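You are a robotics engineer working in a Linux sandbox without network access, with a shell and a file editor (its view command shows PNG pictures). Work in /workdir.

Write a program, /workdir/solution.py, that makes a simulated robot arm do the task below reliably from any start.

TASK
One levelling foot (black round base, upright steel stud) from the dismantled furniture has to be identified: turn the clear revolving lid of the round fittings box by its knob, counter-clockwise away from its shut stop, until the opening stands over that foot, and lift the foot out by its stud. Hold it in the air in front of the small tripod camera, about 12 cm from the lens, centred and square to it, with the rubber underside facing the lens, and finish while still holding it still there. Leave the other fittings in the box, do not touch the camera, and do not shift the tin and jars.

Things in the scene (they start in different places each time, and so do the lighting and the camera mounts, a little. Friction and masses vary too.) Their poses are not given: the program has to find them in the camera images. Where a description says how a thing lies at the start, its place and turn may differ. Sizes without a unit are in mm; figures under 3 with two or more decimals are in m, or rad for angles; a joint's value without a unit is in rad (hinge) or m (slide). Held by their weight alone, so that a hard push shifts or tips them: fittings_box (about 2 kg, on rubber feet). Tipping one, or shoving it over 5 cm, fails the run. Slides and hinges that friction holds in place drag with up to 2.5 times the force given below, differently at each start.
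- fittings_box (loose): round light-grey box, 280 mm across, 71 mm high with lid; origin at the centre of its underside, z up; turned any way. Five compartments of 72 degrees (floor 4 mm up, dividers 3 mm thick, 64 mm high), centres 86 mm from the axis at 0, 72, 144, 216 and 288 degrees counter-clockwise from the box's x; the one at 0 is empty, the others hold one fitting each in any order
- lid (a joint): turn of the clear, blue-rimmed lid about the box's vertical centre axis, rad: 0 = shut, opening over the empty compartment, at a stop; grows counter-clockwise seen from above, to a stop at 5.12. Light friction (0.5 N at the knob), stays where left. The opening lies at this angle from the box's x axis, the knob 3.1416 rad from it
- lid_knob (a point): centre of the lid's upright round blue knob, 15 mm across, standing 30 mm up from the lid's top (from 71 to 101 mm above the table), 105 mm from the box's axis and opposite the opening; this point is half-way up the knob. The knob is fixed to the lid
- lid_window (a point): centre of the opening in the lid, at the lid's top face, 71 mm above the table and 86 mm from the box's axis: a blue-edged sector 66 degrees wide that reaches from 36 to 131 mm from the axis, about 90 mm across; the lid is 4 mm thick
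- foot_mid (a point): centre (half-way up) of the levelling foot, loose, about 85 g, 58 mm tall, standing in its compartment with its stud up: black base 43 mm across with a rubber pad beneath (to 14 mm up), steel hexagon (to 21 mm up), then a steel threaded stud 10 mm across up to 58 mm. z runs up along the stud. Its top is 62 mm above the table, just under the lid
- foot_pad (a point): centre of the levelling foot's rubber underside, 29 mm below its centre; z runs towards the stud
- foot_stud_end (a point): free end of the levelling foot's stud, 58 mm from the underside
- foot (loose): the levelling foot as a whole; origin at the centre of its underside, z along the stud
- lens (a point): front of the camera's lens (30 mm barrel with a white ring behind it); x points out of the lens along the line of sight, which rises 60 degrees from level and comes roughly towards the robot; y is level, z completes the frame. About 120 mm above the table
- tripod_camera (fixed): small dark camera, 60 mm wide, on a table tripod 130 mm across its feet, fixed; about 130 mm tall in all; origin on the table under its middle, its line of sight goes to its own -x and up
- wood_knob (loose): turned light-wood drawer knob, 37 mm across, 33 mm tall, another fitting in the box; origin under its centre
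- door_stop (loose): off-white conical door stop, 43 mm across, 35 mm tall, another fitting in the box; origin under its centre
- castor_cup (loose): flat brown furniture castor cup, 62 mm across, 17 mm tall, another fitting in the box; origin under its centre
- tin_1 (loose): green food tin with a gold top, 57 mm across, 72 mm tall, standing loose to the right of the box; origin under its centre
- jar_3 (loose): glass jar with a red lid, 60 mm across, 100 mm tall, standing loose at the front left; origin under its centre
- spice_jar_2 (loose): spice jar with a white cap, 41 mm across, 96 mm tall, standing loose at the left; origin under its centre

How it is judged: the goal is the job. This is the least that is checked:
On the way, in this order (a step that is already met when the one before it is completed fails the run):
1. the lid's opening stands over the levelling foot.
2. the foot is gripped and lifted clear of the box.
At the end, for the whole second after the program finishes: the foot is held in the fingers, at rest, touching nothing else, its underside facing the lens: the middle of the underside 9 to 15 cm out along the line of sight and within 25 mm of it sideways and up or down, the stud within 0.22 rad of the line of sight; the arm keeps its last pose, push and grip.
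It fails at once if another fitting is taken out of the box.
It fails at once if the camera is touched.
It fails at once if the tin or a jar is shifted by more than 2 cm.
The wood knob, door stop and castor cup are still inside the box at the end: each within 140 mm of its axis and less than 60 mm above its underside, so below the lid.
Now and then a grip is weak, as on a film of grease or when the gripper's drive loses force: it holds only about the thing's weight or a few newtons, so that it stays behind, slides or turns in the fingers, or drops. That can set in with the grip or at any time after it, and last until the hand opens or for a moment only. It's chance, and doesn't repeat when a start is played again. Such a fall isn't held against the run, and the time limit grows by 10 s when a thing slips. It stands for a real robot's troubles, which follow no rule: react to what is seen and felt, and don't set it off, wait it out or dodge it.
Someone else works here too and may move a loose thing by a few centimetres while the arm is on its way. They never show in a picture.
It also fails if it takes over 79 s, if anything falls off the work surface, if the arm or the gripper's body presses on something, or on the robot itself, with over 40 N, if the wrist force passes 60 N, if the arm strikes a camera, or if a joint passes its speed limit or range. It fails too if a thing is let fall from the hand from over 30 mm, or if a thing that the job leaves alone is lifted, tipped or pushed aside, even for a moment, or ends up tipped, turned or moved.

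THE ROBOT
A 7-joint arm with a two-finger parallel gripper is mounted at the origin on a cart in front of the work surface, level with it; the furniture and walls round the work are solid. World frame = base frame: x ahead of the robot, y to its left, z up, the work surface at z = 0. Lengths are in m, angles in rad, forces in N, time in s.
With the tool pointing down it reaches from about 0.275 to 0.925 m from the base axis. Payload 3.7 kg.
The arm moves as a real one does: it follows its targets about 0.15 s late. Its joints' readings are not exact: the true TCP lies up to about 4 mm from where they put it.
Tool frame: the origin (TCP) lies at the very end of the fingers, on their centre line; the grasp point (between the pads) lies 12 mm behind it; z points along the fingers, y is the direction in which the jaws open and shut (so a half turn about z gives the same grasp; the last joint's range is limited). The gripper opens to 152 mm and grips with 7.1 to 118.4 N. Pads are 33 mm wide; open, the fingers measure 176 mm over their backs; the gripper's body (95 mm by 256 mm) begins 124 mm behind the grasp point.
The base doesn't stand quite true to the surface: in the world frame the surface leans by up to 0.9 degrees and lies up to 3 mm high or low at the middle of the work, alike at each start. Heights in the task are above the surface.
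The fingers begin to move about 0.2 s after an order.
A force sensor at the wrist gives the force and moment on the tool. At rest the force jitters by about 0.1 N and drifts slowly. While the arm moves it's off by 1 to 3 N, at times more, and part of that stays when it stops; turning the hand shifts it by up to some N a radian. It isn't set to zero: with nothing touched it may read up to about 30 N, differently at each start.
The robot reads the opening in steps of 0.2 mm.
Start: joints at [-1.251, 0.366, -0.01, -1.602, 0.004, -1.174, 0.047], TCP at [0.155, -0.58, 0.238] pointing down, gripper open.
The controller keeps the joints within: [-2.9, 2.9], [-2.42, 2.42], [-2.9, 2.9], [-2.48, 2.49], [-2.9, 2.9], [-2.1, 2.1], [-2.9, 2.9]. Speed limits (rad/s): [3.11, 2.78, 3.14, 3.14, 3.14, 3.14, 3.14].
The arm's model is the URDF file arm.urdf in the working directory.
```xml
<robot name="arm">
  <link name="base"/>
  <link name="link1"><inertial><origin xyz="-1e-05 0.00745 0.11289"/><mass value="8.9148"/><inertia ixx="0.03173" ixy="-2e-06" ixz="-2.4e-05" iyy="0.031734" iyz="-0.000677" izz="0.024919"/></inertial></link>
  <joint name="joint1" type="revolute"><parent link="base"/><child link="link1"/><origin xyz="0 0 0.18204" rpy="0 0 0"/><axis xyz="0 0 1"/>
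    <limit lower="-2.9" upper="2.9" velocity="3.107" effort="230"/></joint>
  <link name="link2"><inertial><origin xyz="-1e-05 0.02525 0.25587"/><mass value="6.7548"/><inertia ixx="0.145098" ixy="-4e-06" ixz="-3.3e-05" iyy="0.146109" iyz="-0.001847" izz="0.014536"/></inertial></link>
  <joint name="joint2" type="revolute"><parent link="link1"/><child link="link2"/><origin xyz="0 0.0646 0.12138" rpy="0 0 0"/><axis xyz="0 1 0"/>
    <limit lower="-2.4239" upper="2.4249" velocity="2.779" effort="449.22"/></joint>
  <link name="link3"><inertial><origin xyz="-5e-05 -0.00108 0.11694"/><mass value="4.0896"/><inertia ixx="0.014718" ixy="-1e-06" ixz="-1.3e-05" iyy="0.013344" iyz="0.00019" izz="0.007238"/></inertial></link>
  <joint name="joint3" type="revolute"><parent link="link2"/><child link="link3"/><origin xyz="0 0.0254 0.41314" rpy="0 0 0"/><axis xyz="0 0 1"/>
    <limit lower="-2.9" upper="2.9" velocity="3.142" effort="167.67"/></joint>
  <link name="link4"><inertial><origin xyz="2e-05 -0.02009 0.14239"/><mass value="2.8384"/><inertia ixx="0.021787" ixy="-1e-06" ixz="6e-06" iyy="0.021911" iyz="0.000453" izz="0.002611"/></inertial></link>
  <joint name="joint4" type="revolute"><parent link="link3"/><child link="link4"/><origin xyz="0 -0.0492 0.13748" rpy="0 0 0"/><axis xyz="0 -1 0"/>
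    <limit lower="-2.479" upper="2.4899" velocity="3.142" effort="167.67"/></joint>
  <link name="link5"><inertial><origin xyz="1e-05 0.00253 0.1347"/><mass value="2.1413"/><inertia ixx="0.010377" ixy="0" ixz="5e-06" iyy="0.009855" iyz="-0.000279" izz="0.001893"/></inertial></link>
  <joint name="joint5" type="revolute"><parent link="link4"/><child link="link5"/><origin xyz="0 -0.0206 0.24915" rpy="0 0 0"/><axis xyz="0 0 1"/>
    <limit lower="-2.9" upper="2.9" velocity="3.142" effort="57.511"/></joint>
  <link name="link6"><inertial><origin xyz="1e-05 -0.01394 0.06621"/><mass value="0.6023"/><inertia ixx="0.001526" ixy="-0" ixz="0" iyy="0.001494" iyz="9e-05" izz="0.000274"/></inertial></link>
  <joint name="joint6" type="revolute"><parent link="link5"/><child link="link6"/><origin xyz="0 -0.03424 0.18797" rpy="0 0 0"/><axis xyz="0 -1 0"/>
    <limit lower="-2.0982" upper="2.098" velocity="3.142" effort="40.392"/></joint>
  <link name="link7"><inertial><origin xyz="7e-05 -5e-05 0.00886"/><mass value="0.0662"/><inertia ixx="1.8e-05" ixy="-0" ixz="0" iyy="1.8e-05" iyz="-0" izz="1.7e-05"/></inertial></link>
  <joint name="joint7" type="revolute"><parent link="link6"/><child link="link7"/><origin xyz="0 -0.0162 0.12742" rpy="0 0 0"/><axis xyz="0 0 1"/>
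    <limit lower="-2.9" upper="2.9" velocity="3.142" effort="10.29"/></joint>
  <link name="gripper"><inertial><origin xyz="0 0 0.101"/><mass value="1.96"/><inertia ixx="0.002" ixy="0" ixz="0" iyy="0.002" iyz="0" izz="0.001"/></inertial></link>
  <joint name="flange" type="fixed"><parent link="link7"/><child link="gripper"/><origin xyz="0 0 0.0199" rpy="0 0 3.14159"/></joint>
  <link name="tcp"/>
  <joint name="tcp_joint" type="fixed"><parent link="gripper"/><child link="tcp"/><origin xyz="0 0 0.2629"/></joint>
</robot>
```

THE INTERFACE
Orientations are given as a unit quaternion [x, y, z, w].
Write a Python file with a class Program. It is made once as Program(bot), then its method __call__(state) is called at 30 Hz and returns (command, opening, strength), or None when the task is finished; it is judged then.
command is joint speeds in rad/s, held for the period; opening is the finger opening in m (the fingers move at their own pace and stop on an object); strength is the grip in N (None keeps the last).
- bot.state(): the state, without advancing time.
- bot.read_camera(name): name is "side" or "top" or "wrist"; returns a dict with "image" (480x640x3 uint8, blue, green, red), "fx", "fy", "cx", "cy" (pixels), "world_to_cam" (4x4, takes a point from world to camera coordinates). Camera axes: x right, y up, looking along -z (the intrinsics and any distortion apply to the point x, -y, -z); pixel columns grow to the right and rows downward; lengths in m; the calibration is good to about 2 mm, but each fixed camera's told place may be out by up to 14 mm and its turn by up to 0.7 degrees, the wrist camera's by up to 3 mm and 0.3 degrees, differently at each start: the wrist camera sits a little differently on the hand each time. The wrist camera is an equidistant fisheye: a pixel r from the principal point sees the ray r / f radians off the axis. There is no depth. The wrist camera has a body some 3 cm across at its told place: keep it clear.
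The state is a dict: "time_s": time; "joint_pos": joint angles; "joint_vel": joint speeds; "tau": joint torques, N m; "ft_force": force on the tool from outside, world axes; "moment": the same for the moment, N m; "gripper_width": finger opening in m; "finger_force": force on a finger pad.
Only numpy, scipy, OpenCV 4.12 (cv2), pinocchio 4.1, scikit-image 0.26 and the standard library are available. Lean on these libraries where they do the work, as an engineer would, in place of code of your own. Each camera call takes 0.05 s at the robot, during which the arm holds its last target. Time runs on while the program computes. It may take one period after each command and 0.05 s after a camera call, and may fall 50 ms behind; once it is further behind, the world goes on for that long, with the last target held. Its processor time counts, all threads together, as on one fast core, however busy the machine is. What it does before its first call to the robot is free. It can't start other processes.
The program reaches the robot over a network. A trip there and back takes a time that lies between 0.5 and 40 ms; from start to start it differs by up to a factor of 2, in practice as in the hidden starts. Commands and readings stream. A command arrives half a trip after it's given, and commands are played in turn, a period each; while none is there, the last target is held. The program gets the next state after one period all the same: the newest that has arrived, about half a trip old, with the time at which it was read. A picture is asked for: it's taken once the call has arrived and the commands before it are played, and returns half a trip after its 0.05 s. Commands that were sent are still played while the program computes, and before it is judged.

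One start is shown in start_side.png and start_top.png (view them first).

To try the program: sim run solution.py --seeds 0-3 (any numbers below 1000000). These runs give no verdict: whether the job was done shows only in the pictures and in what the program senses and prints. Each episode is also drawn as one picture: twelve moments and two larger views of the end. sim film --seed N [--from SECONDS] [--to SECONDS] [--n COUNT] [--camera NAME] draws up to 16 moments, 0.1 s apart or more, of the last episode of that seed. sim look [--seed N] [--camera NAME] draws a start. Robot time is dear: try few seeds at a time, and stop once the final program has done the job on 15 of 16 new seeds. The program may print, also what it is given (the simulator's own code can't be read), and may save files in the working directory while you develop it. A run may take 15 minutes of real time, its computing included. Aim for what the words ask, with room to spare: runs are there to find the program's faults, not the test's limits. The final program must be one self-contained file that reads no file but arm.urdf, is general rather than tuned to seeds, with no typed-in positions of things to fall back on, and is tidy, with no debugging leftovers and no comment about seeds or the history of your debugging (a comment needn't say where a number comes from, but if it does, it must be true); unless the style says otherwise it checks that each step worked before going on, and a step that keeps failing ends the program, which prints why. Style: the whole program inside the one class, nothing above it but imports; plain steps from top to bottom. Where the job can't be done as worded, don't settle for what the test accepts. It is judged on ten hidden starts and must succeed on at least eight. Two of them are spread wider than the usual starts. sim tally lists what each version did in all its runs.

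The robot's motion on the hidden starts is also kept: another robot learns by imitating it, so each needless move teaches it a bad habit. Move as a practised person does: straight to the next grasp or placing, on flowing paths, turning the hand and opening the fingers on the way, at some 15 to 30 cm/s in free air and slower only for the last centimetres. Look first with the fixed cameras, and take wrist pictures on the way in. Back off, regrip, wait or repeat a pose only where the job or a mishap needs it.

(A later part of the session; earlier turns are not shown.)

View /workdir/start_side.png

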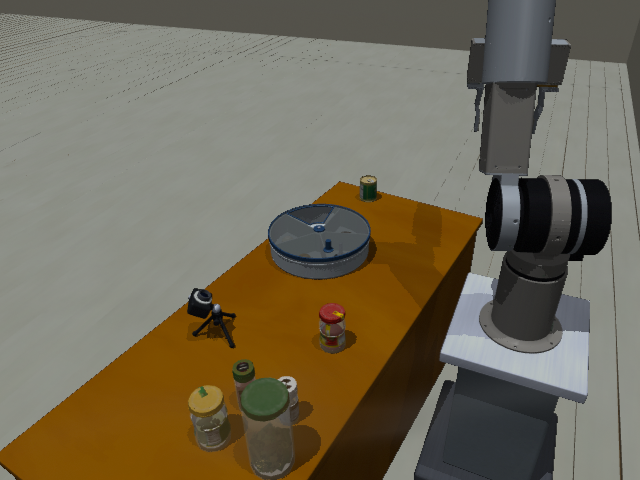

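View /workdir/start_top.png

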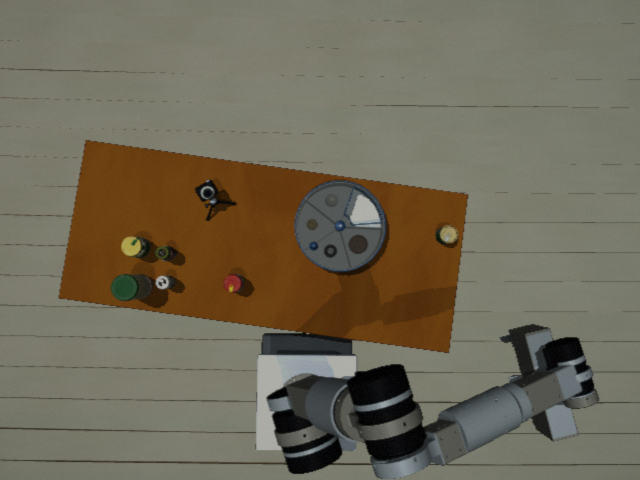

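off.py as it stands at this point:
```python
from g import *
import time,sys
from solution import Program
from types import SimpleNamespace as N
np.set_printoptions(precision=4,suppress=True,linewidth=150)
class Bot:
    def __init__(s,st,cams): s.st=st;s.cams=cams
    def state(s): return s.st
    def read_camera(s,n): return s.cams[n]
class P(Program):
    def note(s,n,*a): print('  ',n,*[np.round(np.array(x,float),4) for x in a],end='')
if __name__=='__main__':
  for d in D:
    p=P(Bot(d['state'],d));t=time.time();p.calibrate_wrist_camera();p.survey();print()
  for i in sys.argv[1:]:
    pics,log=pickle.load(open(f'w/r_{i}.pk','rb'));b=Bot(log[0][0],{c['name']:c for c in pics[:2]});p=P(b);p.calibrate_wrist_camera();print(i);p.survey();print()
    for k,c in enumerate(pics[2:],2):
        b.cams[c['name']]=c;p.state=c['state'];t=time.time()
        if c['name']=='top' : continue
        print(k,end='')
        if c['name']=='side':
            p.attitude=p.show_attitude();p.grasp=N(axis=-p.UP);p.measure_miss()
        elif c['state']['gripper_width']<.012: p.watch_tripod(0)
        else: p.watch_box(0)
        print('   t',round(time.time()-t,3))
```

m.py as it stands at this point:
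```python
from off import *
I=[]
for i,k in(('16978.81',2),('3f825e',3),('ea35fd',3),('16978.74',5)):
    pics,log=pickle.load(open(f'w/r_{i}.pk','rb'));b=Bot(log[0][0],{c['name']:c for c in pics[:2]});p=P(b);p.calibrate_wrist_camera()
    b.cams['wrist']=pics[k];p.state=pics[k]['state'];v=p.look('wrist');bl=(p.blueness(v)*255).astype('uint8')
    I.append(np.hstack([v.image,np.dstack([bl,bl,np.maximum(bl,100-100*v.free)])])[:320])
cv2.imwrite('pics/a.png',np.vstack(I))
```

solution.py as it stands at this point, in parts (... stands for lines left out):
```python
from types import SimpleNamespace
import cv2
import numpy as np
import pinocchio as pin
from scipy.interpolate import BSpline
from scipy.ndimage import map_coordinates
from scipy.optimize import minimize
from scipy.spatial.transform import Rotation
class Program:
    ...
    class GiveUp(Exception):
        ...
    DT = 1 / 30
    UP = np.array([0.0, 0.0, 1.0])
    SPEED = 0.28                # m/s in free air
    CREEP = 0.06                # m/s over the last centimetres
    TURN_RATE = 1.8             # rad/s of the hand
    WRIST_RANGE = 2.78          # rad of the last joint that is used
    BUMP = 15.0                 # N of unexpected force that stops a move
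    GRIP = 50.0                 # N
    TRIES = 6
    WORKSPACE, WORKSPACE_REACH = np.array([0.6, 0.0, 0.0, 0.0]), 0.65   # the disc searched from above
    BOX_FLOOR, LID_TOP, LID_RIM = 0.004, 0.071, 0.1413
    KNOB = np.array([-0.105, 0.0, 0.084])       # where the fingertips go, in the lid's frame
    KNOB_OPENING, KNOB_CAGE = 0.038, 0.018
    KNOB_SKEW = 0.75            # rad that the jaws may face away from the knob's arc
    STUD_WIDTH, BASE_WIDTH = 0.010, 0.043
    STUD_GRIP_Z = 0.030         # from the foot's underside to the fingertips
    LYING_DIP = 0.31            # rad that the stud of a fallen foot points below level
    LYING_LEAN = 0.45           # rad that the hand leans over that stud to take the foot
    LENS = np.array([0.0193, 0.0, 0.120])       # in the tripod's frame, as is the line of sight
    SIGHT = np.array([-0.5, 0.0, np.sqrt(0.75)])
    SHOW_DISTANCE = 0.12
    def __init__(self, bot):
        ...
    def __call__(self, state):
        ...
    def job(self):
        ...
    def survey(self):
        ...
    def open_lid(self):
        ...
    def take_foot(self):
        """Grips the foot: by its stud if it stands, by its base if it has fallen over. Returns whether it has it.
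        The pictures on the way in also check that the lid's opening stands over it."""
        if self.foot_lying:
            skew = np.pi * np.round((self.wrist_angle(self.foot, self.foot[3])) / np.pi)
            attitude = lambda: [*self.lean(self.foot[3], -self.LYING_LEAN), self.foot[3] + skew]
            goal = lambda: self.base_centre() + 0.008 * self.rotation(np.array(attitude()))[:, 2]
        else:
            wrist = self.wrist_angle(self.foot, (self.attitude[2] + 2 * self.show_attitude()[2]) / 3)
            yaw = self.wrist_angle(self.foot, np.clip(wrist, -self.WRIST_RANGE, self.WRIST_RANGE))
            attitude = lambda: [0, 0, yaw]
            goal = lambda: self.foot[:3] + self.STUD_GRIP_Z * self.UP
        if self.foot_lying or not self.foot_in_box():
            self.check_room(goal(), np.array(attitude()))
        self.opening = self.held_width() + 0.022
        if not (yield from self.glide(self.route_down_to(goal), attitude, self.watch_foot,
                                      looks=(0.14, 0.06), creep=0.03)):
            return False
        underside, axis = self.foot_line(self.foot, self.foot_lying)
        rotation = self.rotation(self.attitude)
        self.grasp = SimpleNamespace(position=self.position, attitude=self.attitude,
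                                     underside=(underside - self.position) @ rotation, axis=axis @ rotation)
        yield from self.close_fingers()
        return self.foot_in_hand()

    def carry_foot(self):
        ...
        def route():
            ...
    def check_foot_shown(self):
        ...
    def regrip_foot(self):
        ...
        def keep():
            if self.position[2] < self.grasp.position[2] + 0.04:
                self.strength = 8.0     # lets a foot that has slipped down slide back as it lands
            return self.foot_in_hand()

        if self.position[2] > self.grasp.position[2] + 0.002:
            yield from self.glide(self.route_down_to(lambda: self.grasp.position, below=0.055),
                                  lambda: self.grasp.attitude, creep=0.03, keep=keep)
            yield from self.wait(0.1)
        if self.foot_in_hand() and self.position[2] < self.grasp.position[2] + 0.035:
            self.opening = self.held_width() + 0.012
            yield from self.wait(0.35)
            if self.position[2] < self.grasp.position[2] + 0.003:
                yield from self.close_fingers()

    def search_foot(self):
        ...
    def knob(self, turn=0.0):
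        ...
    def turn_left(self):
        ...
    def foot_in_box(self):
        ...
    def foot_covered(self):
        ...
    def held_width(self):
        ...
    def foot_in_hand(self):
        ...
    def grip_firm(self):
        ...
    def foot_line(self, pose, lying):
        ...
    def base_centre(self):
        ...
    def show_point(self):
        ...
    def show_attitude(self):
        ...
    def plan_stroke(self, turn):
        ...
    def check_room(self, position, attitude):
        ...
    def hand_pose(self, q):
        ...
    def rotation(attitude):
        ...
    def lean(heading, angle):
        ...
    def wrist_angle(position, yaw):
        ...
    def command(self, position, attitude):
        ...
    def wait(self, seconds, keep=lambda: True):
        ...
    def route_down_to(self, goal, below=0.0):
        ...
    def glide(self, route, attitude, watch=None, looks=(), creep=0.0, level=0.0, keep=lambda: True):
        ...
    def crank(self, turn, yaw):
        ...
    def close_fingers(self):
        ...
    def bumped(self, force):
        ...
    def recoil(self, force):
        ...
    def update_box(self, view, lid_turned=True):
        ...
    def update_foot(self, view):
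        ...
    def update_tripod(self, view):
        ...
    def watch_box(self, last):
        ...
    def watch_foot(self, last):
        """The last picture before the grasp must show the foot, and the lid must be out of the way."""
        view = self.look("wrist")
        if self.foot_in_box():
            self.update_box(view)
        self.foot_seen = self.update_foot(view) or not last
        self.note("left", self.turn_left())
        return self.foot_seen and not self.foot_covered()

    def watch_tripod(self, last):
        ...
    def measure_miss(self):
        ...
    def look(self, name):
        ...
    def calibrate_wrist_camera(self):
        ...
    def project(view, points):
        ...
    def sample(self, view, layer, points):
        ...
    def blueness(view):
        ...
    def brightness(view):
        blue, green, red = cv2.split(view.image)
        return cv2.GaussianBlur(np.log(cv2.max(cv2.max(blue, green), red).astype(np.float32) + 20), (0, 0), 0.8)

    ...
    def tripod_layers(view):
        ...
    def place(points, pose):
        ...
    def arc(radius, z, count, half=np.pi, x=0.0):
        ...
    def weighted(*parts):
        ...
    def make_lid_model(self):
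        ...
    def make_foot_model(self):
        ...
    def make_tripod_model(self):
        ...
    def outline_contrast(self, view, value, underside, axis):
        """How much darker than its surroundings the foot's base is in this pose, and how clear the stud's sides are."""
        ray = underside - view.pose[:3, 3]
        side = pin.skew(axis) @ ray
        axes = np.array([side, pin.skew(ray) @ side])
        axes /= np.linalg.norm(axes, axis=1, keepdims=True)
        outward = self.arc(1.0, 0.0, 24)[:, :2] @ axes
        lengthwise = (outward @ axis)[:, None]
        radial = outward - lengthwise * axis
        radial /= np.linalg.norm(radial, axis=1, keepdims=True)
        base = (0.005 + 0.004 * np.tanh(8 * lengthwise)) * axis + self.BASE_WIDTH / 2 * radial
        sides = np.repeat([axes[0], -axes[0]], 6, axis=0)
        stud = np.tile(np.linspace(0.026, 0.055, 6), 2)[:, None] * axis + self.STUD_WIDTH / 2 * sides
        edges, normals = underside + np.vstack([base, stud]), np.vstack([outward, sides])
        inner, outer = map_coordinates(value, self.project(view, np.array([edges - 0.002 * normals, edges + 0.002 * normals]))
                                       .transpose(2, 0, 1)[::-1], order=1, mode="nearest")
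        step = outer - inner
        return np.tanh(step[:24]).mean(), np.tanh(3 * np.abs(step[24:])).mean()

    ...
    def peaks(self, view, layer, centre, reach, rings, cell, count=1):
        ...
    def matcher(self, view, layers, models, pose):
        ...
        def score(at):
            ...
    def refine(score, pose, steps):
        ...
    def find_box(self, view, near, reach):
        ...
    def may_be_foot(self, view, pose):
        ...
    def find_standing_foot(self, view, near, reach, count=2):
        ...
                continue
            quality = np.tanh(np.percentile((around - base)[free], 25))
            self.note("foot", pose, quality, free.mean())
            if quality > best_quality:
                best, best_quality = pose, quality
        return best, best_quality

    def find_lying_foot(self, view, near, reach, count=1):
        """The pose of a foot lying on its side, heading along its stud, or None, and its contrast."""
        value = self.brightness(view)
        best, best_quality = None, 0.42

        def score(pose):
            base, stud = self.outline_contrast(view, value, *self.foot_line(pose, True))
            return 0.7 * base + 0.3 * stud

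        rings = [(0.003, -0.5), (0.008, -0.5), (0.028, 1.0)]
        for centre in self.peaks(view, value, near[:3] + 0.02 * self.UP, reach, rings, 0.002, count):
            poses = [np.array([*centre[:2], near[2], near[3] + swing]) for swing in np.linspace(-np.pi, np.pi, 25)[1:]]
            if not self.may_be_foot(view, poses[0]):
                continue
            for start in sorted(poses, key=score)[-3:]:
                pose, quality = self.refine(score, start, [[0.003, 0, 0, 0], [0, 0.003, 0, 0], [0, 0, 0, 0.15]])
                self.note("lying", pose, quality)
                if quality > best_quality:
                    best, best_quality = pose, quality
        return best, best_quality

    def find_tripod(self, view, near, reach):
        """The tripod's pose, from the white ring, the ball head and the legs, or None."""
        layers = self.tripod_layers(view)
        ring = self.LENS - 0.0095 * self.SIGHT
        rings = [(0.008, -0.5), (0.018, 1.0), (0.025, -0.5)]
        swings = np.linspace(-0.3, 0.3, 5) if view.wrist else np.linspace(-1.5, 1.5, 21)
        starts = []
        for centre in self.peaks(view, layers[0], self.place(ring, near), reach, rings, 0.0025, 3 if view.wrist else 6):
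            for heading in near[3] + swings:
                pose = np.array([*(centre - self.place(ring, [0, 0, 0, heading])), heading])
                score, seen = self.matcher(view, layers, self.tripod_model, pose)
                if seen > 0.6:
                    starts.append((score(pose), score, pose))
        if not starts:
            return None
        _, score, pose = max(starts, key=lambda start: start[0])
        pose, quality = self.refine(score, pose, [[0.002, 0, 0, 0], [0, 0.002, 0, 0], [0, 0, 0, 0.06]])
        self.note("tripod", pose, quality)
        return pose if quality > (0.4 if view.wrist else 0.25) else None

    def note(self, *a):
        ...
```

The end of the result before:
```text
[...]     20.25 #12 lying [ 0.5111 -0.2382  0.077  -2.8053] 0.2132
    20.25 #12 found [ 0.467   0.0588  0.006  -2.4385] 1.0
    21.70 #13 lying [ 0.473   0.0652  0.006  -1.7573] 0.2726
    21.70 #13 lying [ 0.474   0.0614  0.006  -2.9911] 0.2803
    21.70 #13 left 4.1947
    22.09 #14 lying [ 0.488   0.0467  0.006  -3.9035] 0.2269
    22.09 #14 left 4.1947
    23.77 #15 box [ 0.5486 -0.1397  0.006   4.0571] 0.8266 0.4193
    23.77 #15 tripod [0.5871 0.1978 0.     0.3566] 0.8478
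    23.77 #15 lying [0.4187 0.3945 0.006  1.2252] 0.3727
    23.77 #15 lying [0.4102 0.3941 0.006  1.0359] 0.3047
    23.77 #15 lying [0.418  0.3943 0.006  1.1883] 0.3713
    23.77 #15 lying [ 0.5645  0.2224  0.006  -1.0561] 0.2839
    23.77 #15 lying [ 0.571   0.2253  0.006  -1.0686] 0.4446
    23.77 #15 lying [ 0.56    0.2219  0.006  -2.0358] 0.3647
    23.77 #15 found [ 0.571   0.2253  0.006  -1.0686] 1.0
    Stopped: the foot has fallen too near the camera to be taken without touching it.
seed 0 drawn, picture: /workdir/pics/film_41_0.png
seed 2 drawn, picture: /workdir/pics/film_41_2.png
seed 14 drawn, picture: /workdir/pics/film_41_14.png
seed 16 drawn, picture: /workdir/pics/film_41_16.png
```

```bash
cd /workdir; cat > m.py <<'E'
from off import *
I=[]
for i,k,pose in(('70c02b',8,[0.4886,0.1526,0.0022,-2.2462]),('70c02b',9,[0.4886,0.1526,0.0022,-2.2462]),('70c02b',10,[0.4886,0.1526,0.0022,-2.2462]),('70c02b',11,[0.4886,0.1526,0.0022,-2.2462]),('3e5fb0',7,[0.4864,-0.0239,0,-2.33]),('4987ec',8,[0.5206,0.1129,0.0025,-2.362]),('4987ec',10,[0.5206,0.1129,0.0025,-2.362]),('4987ec',13,[0.5206,0.1129,0.0025,-2.362]),('ba5bd7',8,[0.4704,0.0594,0.0044,-2.5462]),('ba5bd7',9,[0.4704,0.0594,0.0044,-2.5462]),('ba5bd7',10,[0.4704,0.0594,0.0044,-2.5462]),('ba5bd7',12,[0.4704,0.0594,0.0044,-2.5462])):
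    pics,log=pickle.load(open(f'w/r_{i}.pk','rb'));b=Bot(log[0][0],{c['name']:c for c in pics[:2]});p=P(b);p.calibrate_wrist_camera()
    b.cams['wrist']=pics[k];p.state=pics[k]['state'];v=p.look('wrist');o,a=p.foot_line(np.array(pose),True)
    u=p.project(v,np.array([o,o+.058*a]));c=u.mean(0).round().astype(int)
    im=cv2.resize(cv2.getRectSubPix(v.image,(101,101),tuple(map(float,c))),None,fx=4,fy=4,interpolation=cv2.INTER_CUBIC)
    for x in u: cv2.circle(im,tuple(((x-c+50.5)*4).astype(int)),3,(0,0,255),-1)
    I.append(im)
cv2.imwrite('pics/a.png',np.vstack([np.hstack(I[i:i+4]) for i in(0,4,8)]))
E
python3 m.py
```

View /workdir/pics/a.png

View /workdir/pics/film_41_14.png

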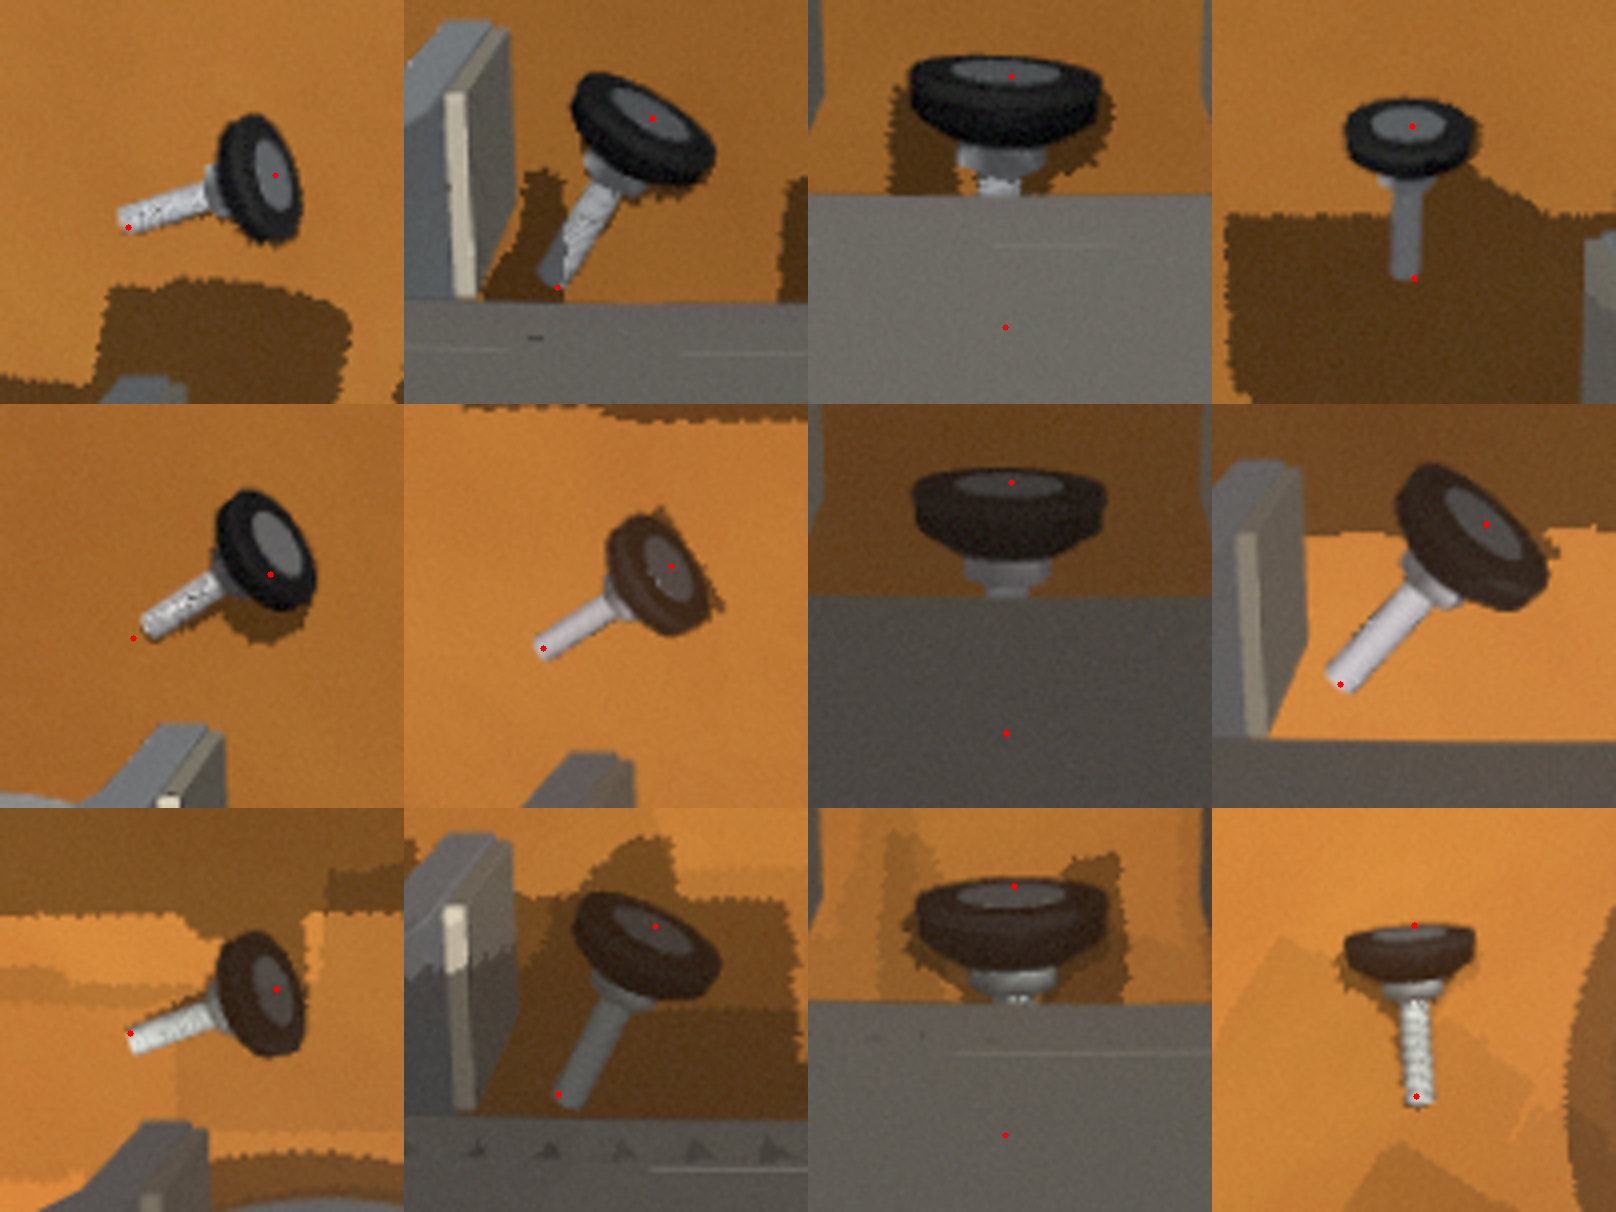

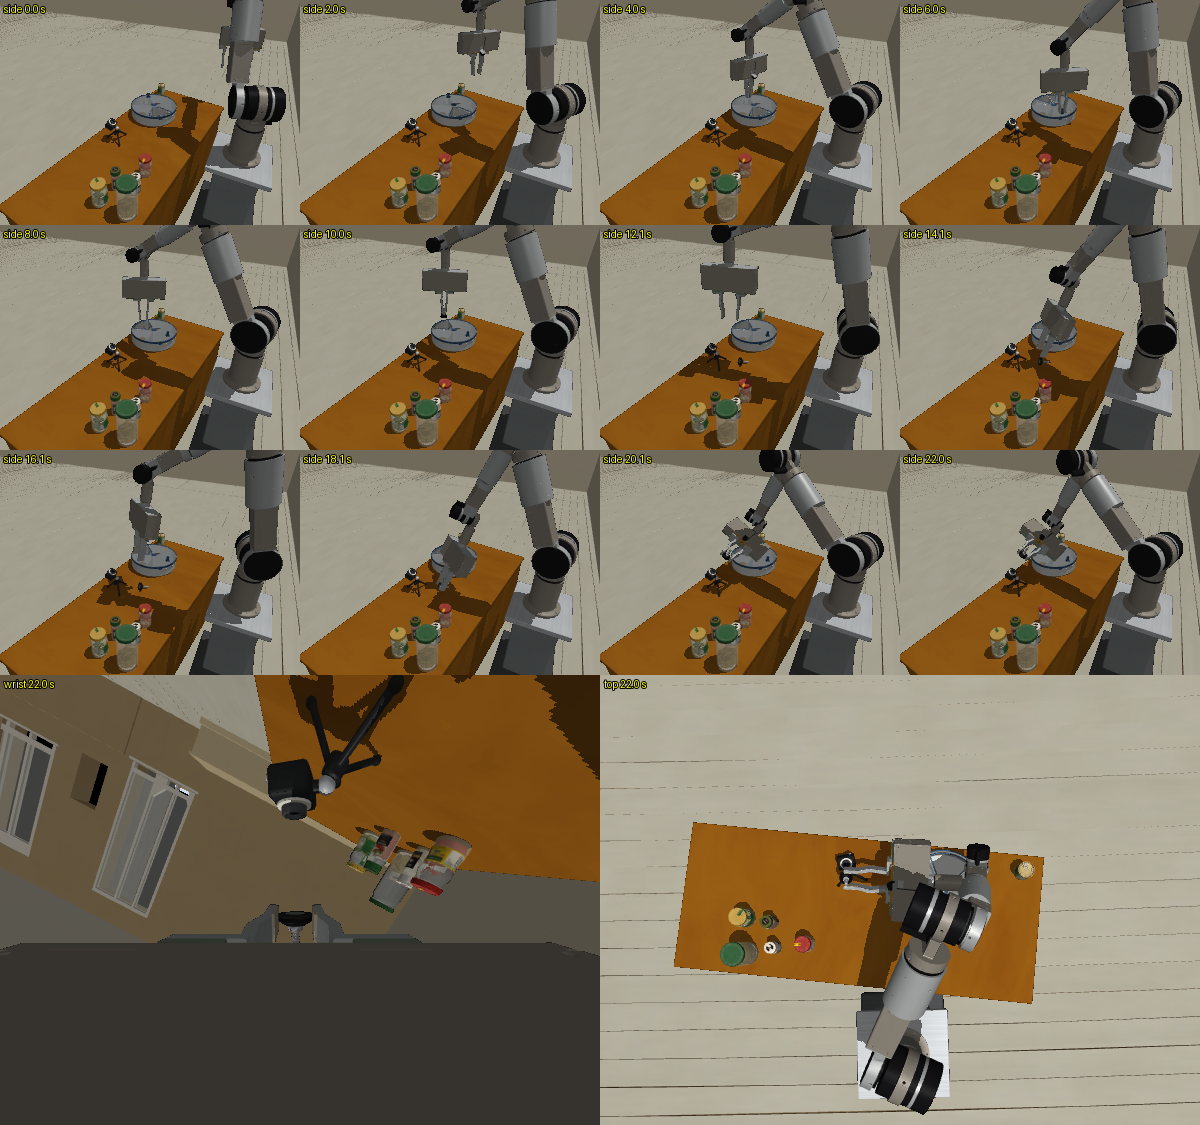

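```bash
cd /workdir; python3 - <<'E'
s=open('solution.py').read()
def R(a,b):
    global s
    assert s.count(a)==1,a
    s=s.replace(a,b)
R('''        blue, green, red = cv2.split(view.image)
        return cv2.GaussianBlur(np.log(cv2.max(cv2.max(blue, green), red).astype(np.float32) + 20), (0, 0), 0.8)
''','''        """Log brightness, raised for orange so that the table stands out from black and steel even in shadow."""
        blue, green, red = cv2.split(view.image.astype(np.float32))
        orange = np.maximum((red - blue) / (blue + green + red + 30) - 0.12, 0)
        return cv2.GaussianBlur(np.log(np.maximum(np.maximum(blue, green), red) + 20) + 3 * orange, (0, 0), 0.8)
''')
R('''        base = (0.005 + 0.004 * np.tanh(8 * lengthwise)) * axis + self.BASE_WIDTH / 2 * radial
        sides = np.repeat([axes[0], -axes[0]], 6, axis=0)
        stud = np.tile(np.linspace(0.026, 0.055, 6), 2)[:, None] * axis + self.STUD_WIDTH / 2 * sides
        edges, normals = underside + np.vstack([base, stud]), np.vstack([outward, sides])
''','''        rims = np.array([z * axis + radius * radial for z, radius in ((0.0005, 0.021), (0.007, 0.0215), (0.014, 0.012))])
        base = rims[(rims * outward).sum(axis=2).argmax(axis=0), np.arange(24)]
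        sides = np.repeat([axes[0], -axes[0]], 6, axis=0)
        stud = np.tile(np.linspace(0.026, 0.055, 6), 2)[:, None] * axis + self.STUD_WIDTH / 2 * sides
        edges, normals = underside + np.vstack([base, stud]), np.vstack([outward, sides])
''')
R("np.tanh(3 * np.abs(step[24:])).mean()","np.tanh(3 * step[24:].reshape(2, 6).prod(axis=0).clip(0) ** 0.5).mean()")
a=s.index("    def find_lying_foot");b=s.index("    def find_tripod")
s=s[:a]+'''    def find_lying_foot(self, view, near, reach, count=1):
        """The pose of a foot lying on its side in full view, heading along its stud, or None, and its contrast."""
        value = self.brightness(view)
        best, best_quality = None, 0.55

        def score(pose):
            base, stud = self.outline_contrast(view, value, *self.foot_line(pose, True))
            return 0.7 * base + 0.3 * stud

        rings = [(0.005, -0.4), (0.012, -0.6), (0.028, 1.0)]
        for centre in self.peaks(view, value, near[:3] + 0.02 * self.UP, reach, rings, 0.002, count):
            poses = [np.array([*centre[:2], near[2], near[3] + swing]) for swing in np.linspace(-np.pi, np.pi, 25)[1:]]
            if not self.may_be_foot(view, poses[0]):
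                continue
            for start in (max(poses[k:k + 6], key=score) for k in range(0, 24, 6)):
                pose, quality = self.refine(score, start, [[0.004, 0, 0, 0], [0, 0.004, 0, 0], [0, 0, 0, 0.2]])
                underside, axis = self.foot_line(pose, True)
                in_view = self.sample(view, view.free, underside + np.array([[[0.0], [0.025], [0.05]]]) * axis).all()
                self.note("lying", pose, quality, in_view)
                if quality > best_quality and in_view:
                    best, best_quality = pose, quality
        return best, best_quality

'''+s[b:]
R('''        self.foot_seen = self.update_foot(view) or not last
''','''        self.foot_seen = self.update_foot(view) or not last or self.foot_lying     # the hand hides a lying foot
''')
R('''        yield from self.close_fingers()
        return self.foot_in_hand()
''','''        yield from self.close_fingers()
        self.foot_seen = self.foot_in_hand()
        return self.foot_in_hand()
''')
open('solution.py','w').write(s)
E
cat > m.py <<'E'
from off import *
class Q(P):
    def note(s,n,*a):
        if n in('lying','foot') and a[1]>.42: P.note(s,n,*a)
for i,ks,pose in(('70c02b',(8,9,10,11,14,17,20,21),[0.4886,0.1526,0.0022,-2.2462]),('3e5fb0',(7,),[0.4864,-0.0239,0,-2.33]),('4987ec',(8,9,11,13),[0.5206,0.1129,0.0025,-2.362]),('ba5bd7',(8,9,11,12,15),[0.4704,0.0594,0.0044,-2.5462]),('e7ce49',(7,),[.4266,.09,.002,0])):
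    pics,log=pickle.load(open(f'w/r_{i}.pk','rb'));b=Bot(log[0][0],{c['name']:c for c in pics[:2]});p=Q(b);p.calibrate_wrist_camera();p.survey();print('\n',i,pose)
    for k in ks:
        b.cams['wrist']=pics[k];p.state=pics[k]['state'];v=p.look('wrist');p.update_box(v);p.update_tripod(v);print(k,end='')
        for h,n,r in((0,np.array(pose),.35),(.071,p.box,.14),(.004,p.box,.13)):
            n=np.r_[n[:2],.002+h,0];p.find_lying_foot(v,n,r,5);p.find_standing_foot(v,n,r,5)
        print()
E
python3 m.py;  OMP_NUM_THREADS=1 python3 off.py 2d3f20 514436 4987ec| grep -o "foot [^f]*\|miss.*" | cut -c1-80 | awk '$0!~/ -?0\.0[0-9]* [01]\.[0-9]* *(t|$)/'
```

```text
   foot [ 0.5578 -0.1189  0.004   0.    ] 0.4346 1.0
 70c02b [0.4886, 0.1526, 0.0022, -2.2462]
8   lying [ 0.4878  0.1522  0.002  -2.2808] 0.9048 1.0   lying [0.4878 0.1521 0.002  0.8168] 0.5797 1.0   lying [ 0.4653  0.4301  0.002  -1.472 ] 0.423 1.0
9   lying [ 0.4883  0.1535  0.002  -2.3022] 0.9005 0.0   lying [0.4878 0.1531 0.002  0.7888] 0.6334 1.0   lying [0.488  0.1532 0.002  0.7855] 0.633 1.0   lying [ 0.409   0.3978  0.002  -1.4408] 0.4602 1.0
10   lying [0.4628 0.409  0.002  1.0613] 0.495 1.0
11   lying [ 0.488   0.1534  0.002  -2.2899] 0.8757 1.0   lying [0.4894 0.1554 0.002  0.9209] 0.5624 1.0   lying [0.4883 0.1534 0.002  3.984 ] 0.8756 1.0   lying [ 0.4663  0.4342  0.002  -1.4985] 0.433 1.0   lying [ 0.4672  0.4321  0.002  -1.3788] 0.4357 1.0
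14   lying [ 0.4882  0.1535  0.002  -2.2943] 0.8688 1.0   lying [0.489  0.1547 0.002  0.8765] 0.562 1.0   lying [0.4891 0.1549 0.002  0.8767] 0.5624 1.0   lying [ 0.4668  0.4333  0.002  -1.4493] 0.432 1.0   lying [ 0.4666  0.4336  0.002  -1.4461] 0.4331 1.0
17   lying [ 0.4884  0.1537  0.002  -2.2918] 0.8735 1.0   lying [0.4897 0.1554 0.002  0.9186] 0.5655 1.0   lying [0.4883 0.1537 0.002  3.9935] 0.8733 1.0   lying [ 0.4668  0.4318  0.002  -1.4337] 0.4385 1.0   lying [ 0.4667  0.4319  0.002  -1.4347] 0.4388 1.0
20   lying [ 0.4882  0.1535  0.002  -2.2937] 0.8865 1.0   lying [0.4892 0.1547 0.002  0.7313] 0.5655 1.0   lying [ 0.4664  0.4333  0.002  -1.445 ] 0.436 1.0   lying [ 0.4663  0.4333  0.002  -1.4447] 0.4359 1.0
21   lying [ 0.4853  0.1545  0.002  -2.2729] 0.8862 1.0   lying [0.4849 0.1501 0.002  0.6238] 0.4768 1.0   lying [0.4847 0.1501 0.002  0.624 ] 0.4765 1.0   lying [0.482  0.1499 0.002  3.5702] 0.4558 1.0
   foot [ 0.5517 -0.3078  0.004   0.    ] 0.444 1.0
 3e5fb0 [0.4864, -0.0239, 0, -2.33]
7   lying [ 0.4855 -0.0143  0.002  -2.1897] 0.8915 1.0   lying [ 0.4872 -0.0125  0.002   0.8572] 0.5792 1.0
   foot [ 0.638 -0.16   0.004  0.   ] 0.4451 1.0
 4987ec [0.5206, 0.1129, 0.0025, -2.362]
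8   lying [ 0.5199  0.112   0.002  -2.3675] 0.7837 1.0   lying [0.5214 0.1135 0.002  0.8605] 0.4793 1.0   lying [0.5213 0.1134 0.002  0.8625] 0.479 1.0
9   lying [ 0.5203  0.1126  0.002  -2.3769] 0.8299 0.0   lying [0.5202 0.1122 0.002  0.7661] 0.5971 1.0   lying [0.5169 0.1001 0.002  1.8458] 0.445 0.0   lying [0.3823 0.4183 0.002  1.4761] 0.5042 1.0
11   lying [ 0.5199  0.1124  0.002  -2.3594] 0.7629 1.0   lying [0.5216 0.1139 0.002  0.9067] 0.4683 1.0   lying [0.5216 0.1138 0.002  0.9088] 0.4684 1.0   lying [0.5201 0.1123 0.002  3.9208] 0.7628 1.0
13   lying [ 0.5202  0.1132  0.002  -2.381 ] 0.8518 0.0   lying [0.5196 0.1125 0.002  0.7353] 0.5586 1.0   lying [0.3835 0.4192 0.002  1.6223] 0.4707 0.0
   foot [ 0.4856 -0.2269  0.004   0.    ] 0.4588 1.0
 ba5bd7 [0.4704, 0.0594, 0.0044, -2.5462]
8   lying [ 0.4695  0.058   0.002  -2.5051] 0.79 1.0   lying [0.471  0.059  0.002  0.7045] 0.5162 1.0   lying [0.4709 0.0588 0.002  0.7109] 0.5152 1.0   lying [0.4693 0.058  0.002  3.7816] 0.7897 1.0
9   lying [ 0.4136  0.3975  0.002  -2.0629] 0.4927 1.0   lying [ 0.4151  0.3978  0.002  -0.7635] 0.435 1.0   lying [0.4135 0.3981 0.002  1.1   ] 0.5543 1.0   lying [0.4158 0.3964 0.002  2.1969] 0.6118 1.0   lying [ 0.4694  0.0583  0.002  -2.4919] 0.6964 0.0   lying [0.4693 0.0579 0.002  0.6324] 0.4458 1.0   foot [0.4141 0.4087 0.002  0.    ] 0.6836 1.0
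11   lying [ 0.4147  0.3976  0.002  -1.8341] 0.428 1.0   lying [0.4172 0.3971 0.002  1.3091] 0.4842 1.0   lying [0.4168 0.3982 0.002  1.4368] 0.4309 1.0   lying [ 0.4689  0.0575  0.002  -2.4853] 0.6577 1.0
12   lying [ 0.412   0.399   0.002  -0.8661] 0.4223 1.0   lying [0.4096 0.3984 0.002  1.0202] 0.552 1.0   lying [0.4125 0.3981 0.002  2.0589] 0.568 1.0   lying [ 0.4673  0.0592  0.002  -2.4973] 0.7817 1.0   lying [0.4674 0.0592 0.002  3.7897] 0.7817 1.0   lying [ 0.5569  0.2343  0.002  -1.2795] 0.5095 0.0   lying [ 0.5549  0.2321  0.002  -1.3696] 0.4494 0.0   foot [0.4118 0.409  0.002  0.    ] 0.5897 1.0
15   lying [ 0.415   0.3979  0.002  -1.8277] 0.4202 1.0   lying [0.4161 0.3974 0.002  1.7804] 0.4206 1.0   lying [0.4178 0.3985 0.002  2.6258] 0.5048 1.0   lying [ 0.4694  0.0579  0.002  -2.4907] 0.6342 1.0

 e7ce49 [0.4266, 0.09, 0.002, 0]
7   lying [ 0.4307  0.0949  0.002  -2.2931] 0.4328 1.0   lying [0.4301 0.096  0.002  1.1506] 0.4678 1.0   foot [0.4266 0.09   0.002  0.    ] 0.9273 1.0
foot [ 0.5578 -0.1189  0.004   0.    ] 0.4346 1.0   
foot [ 0.4771 -0.0162  0.004   0.    ] 0.4805 1.0   
foot [ 0.5517 -0.3078  0.004   0.    ] 0.444 1.0   
foot [ 0.4428 -0.2596  0.004   0.    ] 0.4001 1.0   
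foot [ 0.6291 -0.1302  0.004   0.    ] 0.5103 1.0   
foot [ 0.444  -0.0463  0.004   0.    ] 0.5352 1.0   
foot [0.5948 0.0131 0.004  0.    ] 0.1603 1.0   tripod [0.6227 0.2104 0.     0.2
foot [ 0.5327 -0.0826  0.004   0.    ] 0.4556 1.0   tripod [0.6222 0.2883 0.    
foot [ 0.6165 -0.0566  0.004   0.    ] 0.4615 1.0   tripod [0.6581 0.2336 0.    
foot [ 0.6578 -0.058   0.004   0.    ] 0.4 1.0   
foot [ 0.5623 -0.0863  0.004   0.    ] 0.4374 1.0   tripod [0.6731 0.1502 0.    
foot [ 0.6485 -0.1236  0.004   0.    ] 0.5129 1.0   
foot [0.5345 0.0509 0.004  0.    ] 0.4936 1.0   
foot [0.5638 0.0343 0.004  0.    ] 0.3781 1.0   tripod [0.5824 0.3077 0.     0.1
foot [0.5431 0.022  0.0059 0.    ] 0.516 1.0   
foot [0.5445 0.0221 0.0066 0.    ] 0.5152 1.0   
foot [0.5449 0.0223 0.0071 0.    ] 0.5222 1.0   
miss [-0.0034 -0.0007 -0.0013] 0.4876 0.7902 [-0.0016 -0.0003 -0.0006]   t 0.046
foot [ 0.5634 -0.0414  0.004   0.    ] 0.4724 1.0   
foot [0.5458 0.1145 0.004  0.    ] 0.1287 1.0   tripod [0.6281 0.3495 0.     0.3
foot [ 0.5671 -0.0495  0.0047  0.    ] 0.4334 1.0   
miss [-0.0005  0.0003 -0.0007] 0.5309 0.7454 [-0.0025  0.004  -0.0072]   t 0.046
foot [ 0.638 -0.16   0.004  0.   ] 0.4451 1.0   
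foot [ 0.6346 -0.173   0.004   0.    ] 0.5288 0.875   
foot [ 0.6352 -0.174   0.004   0.    ] 0.5113 0.8333   
miss [ 0.0037  0.003  -0.002 ] 0.3675 0.5664 [0.0137 0.0056 0.001 ]   t 0.045
```

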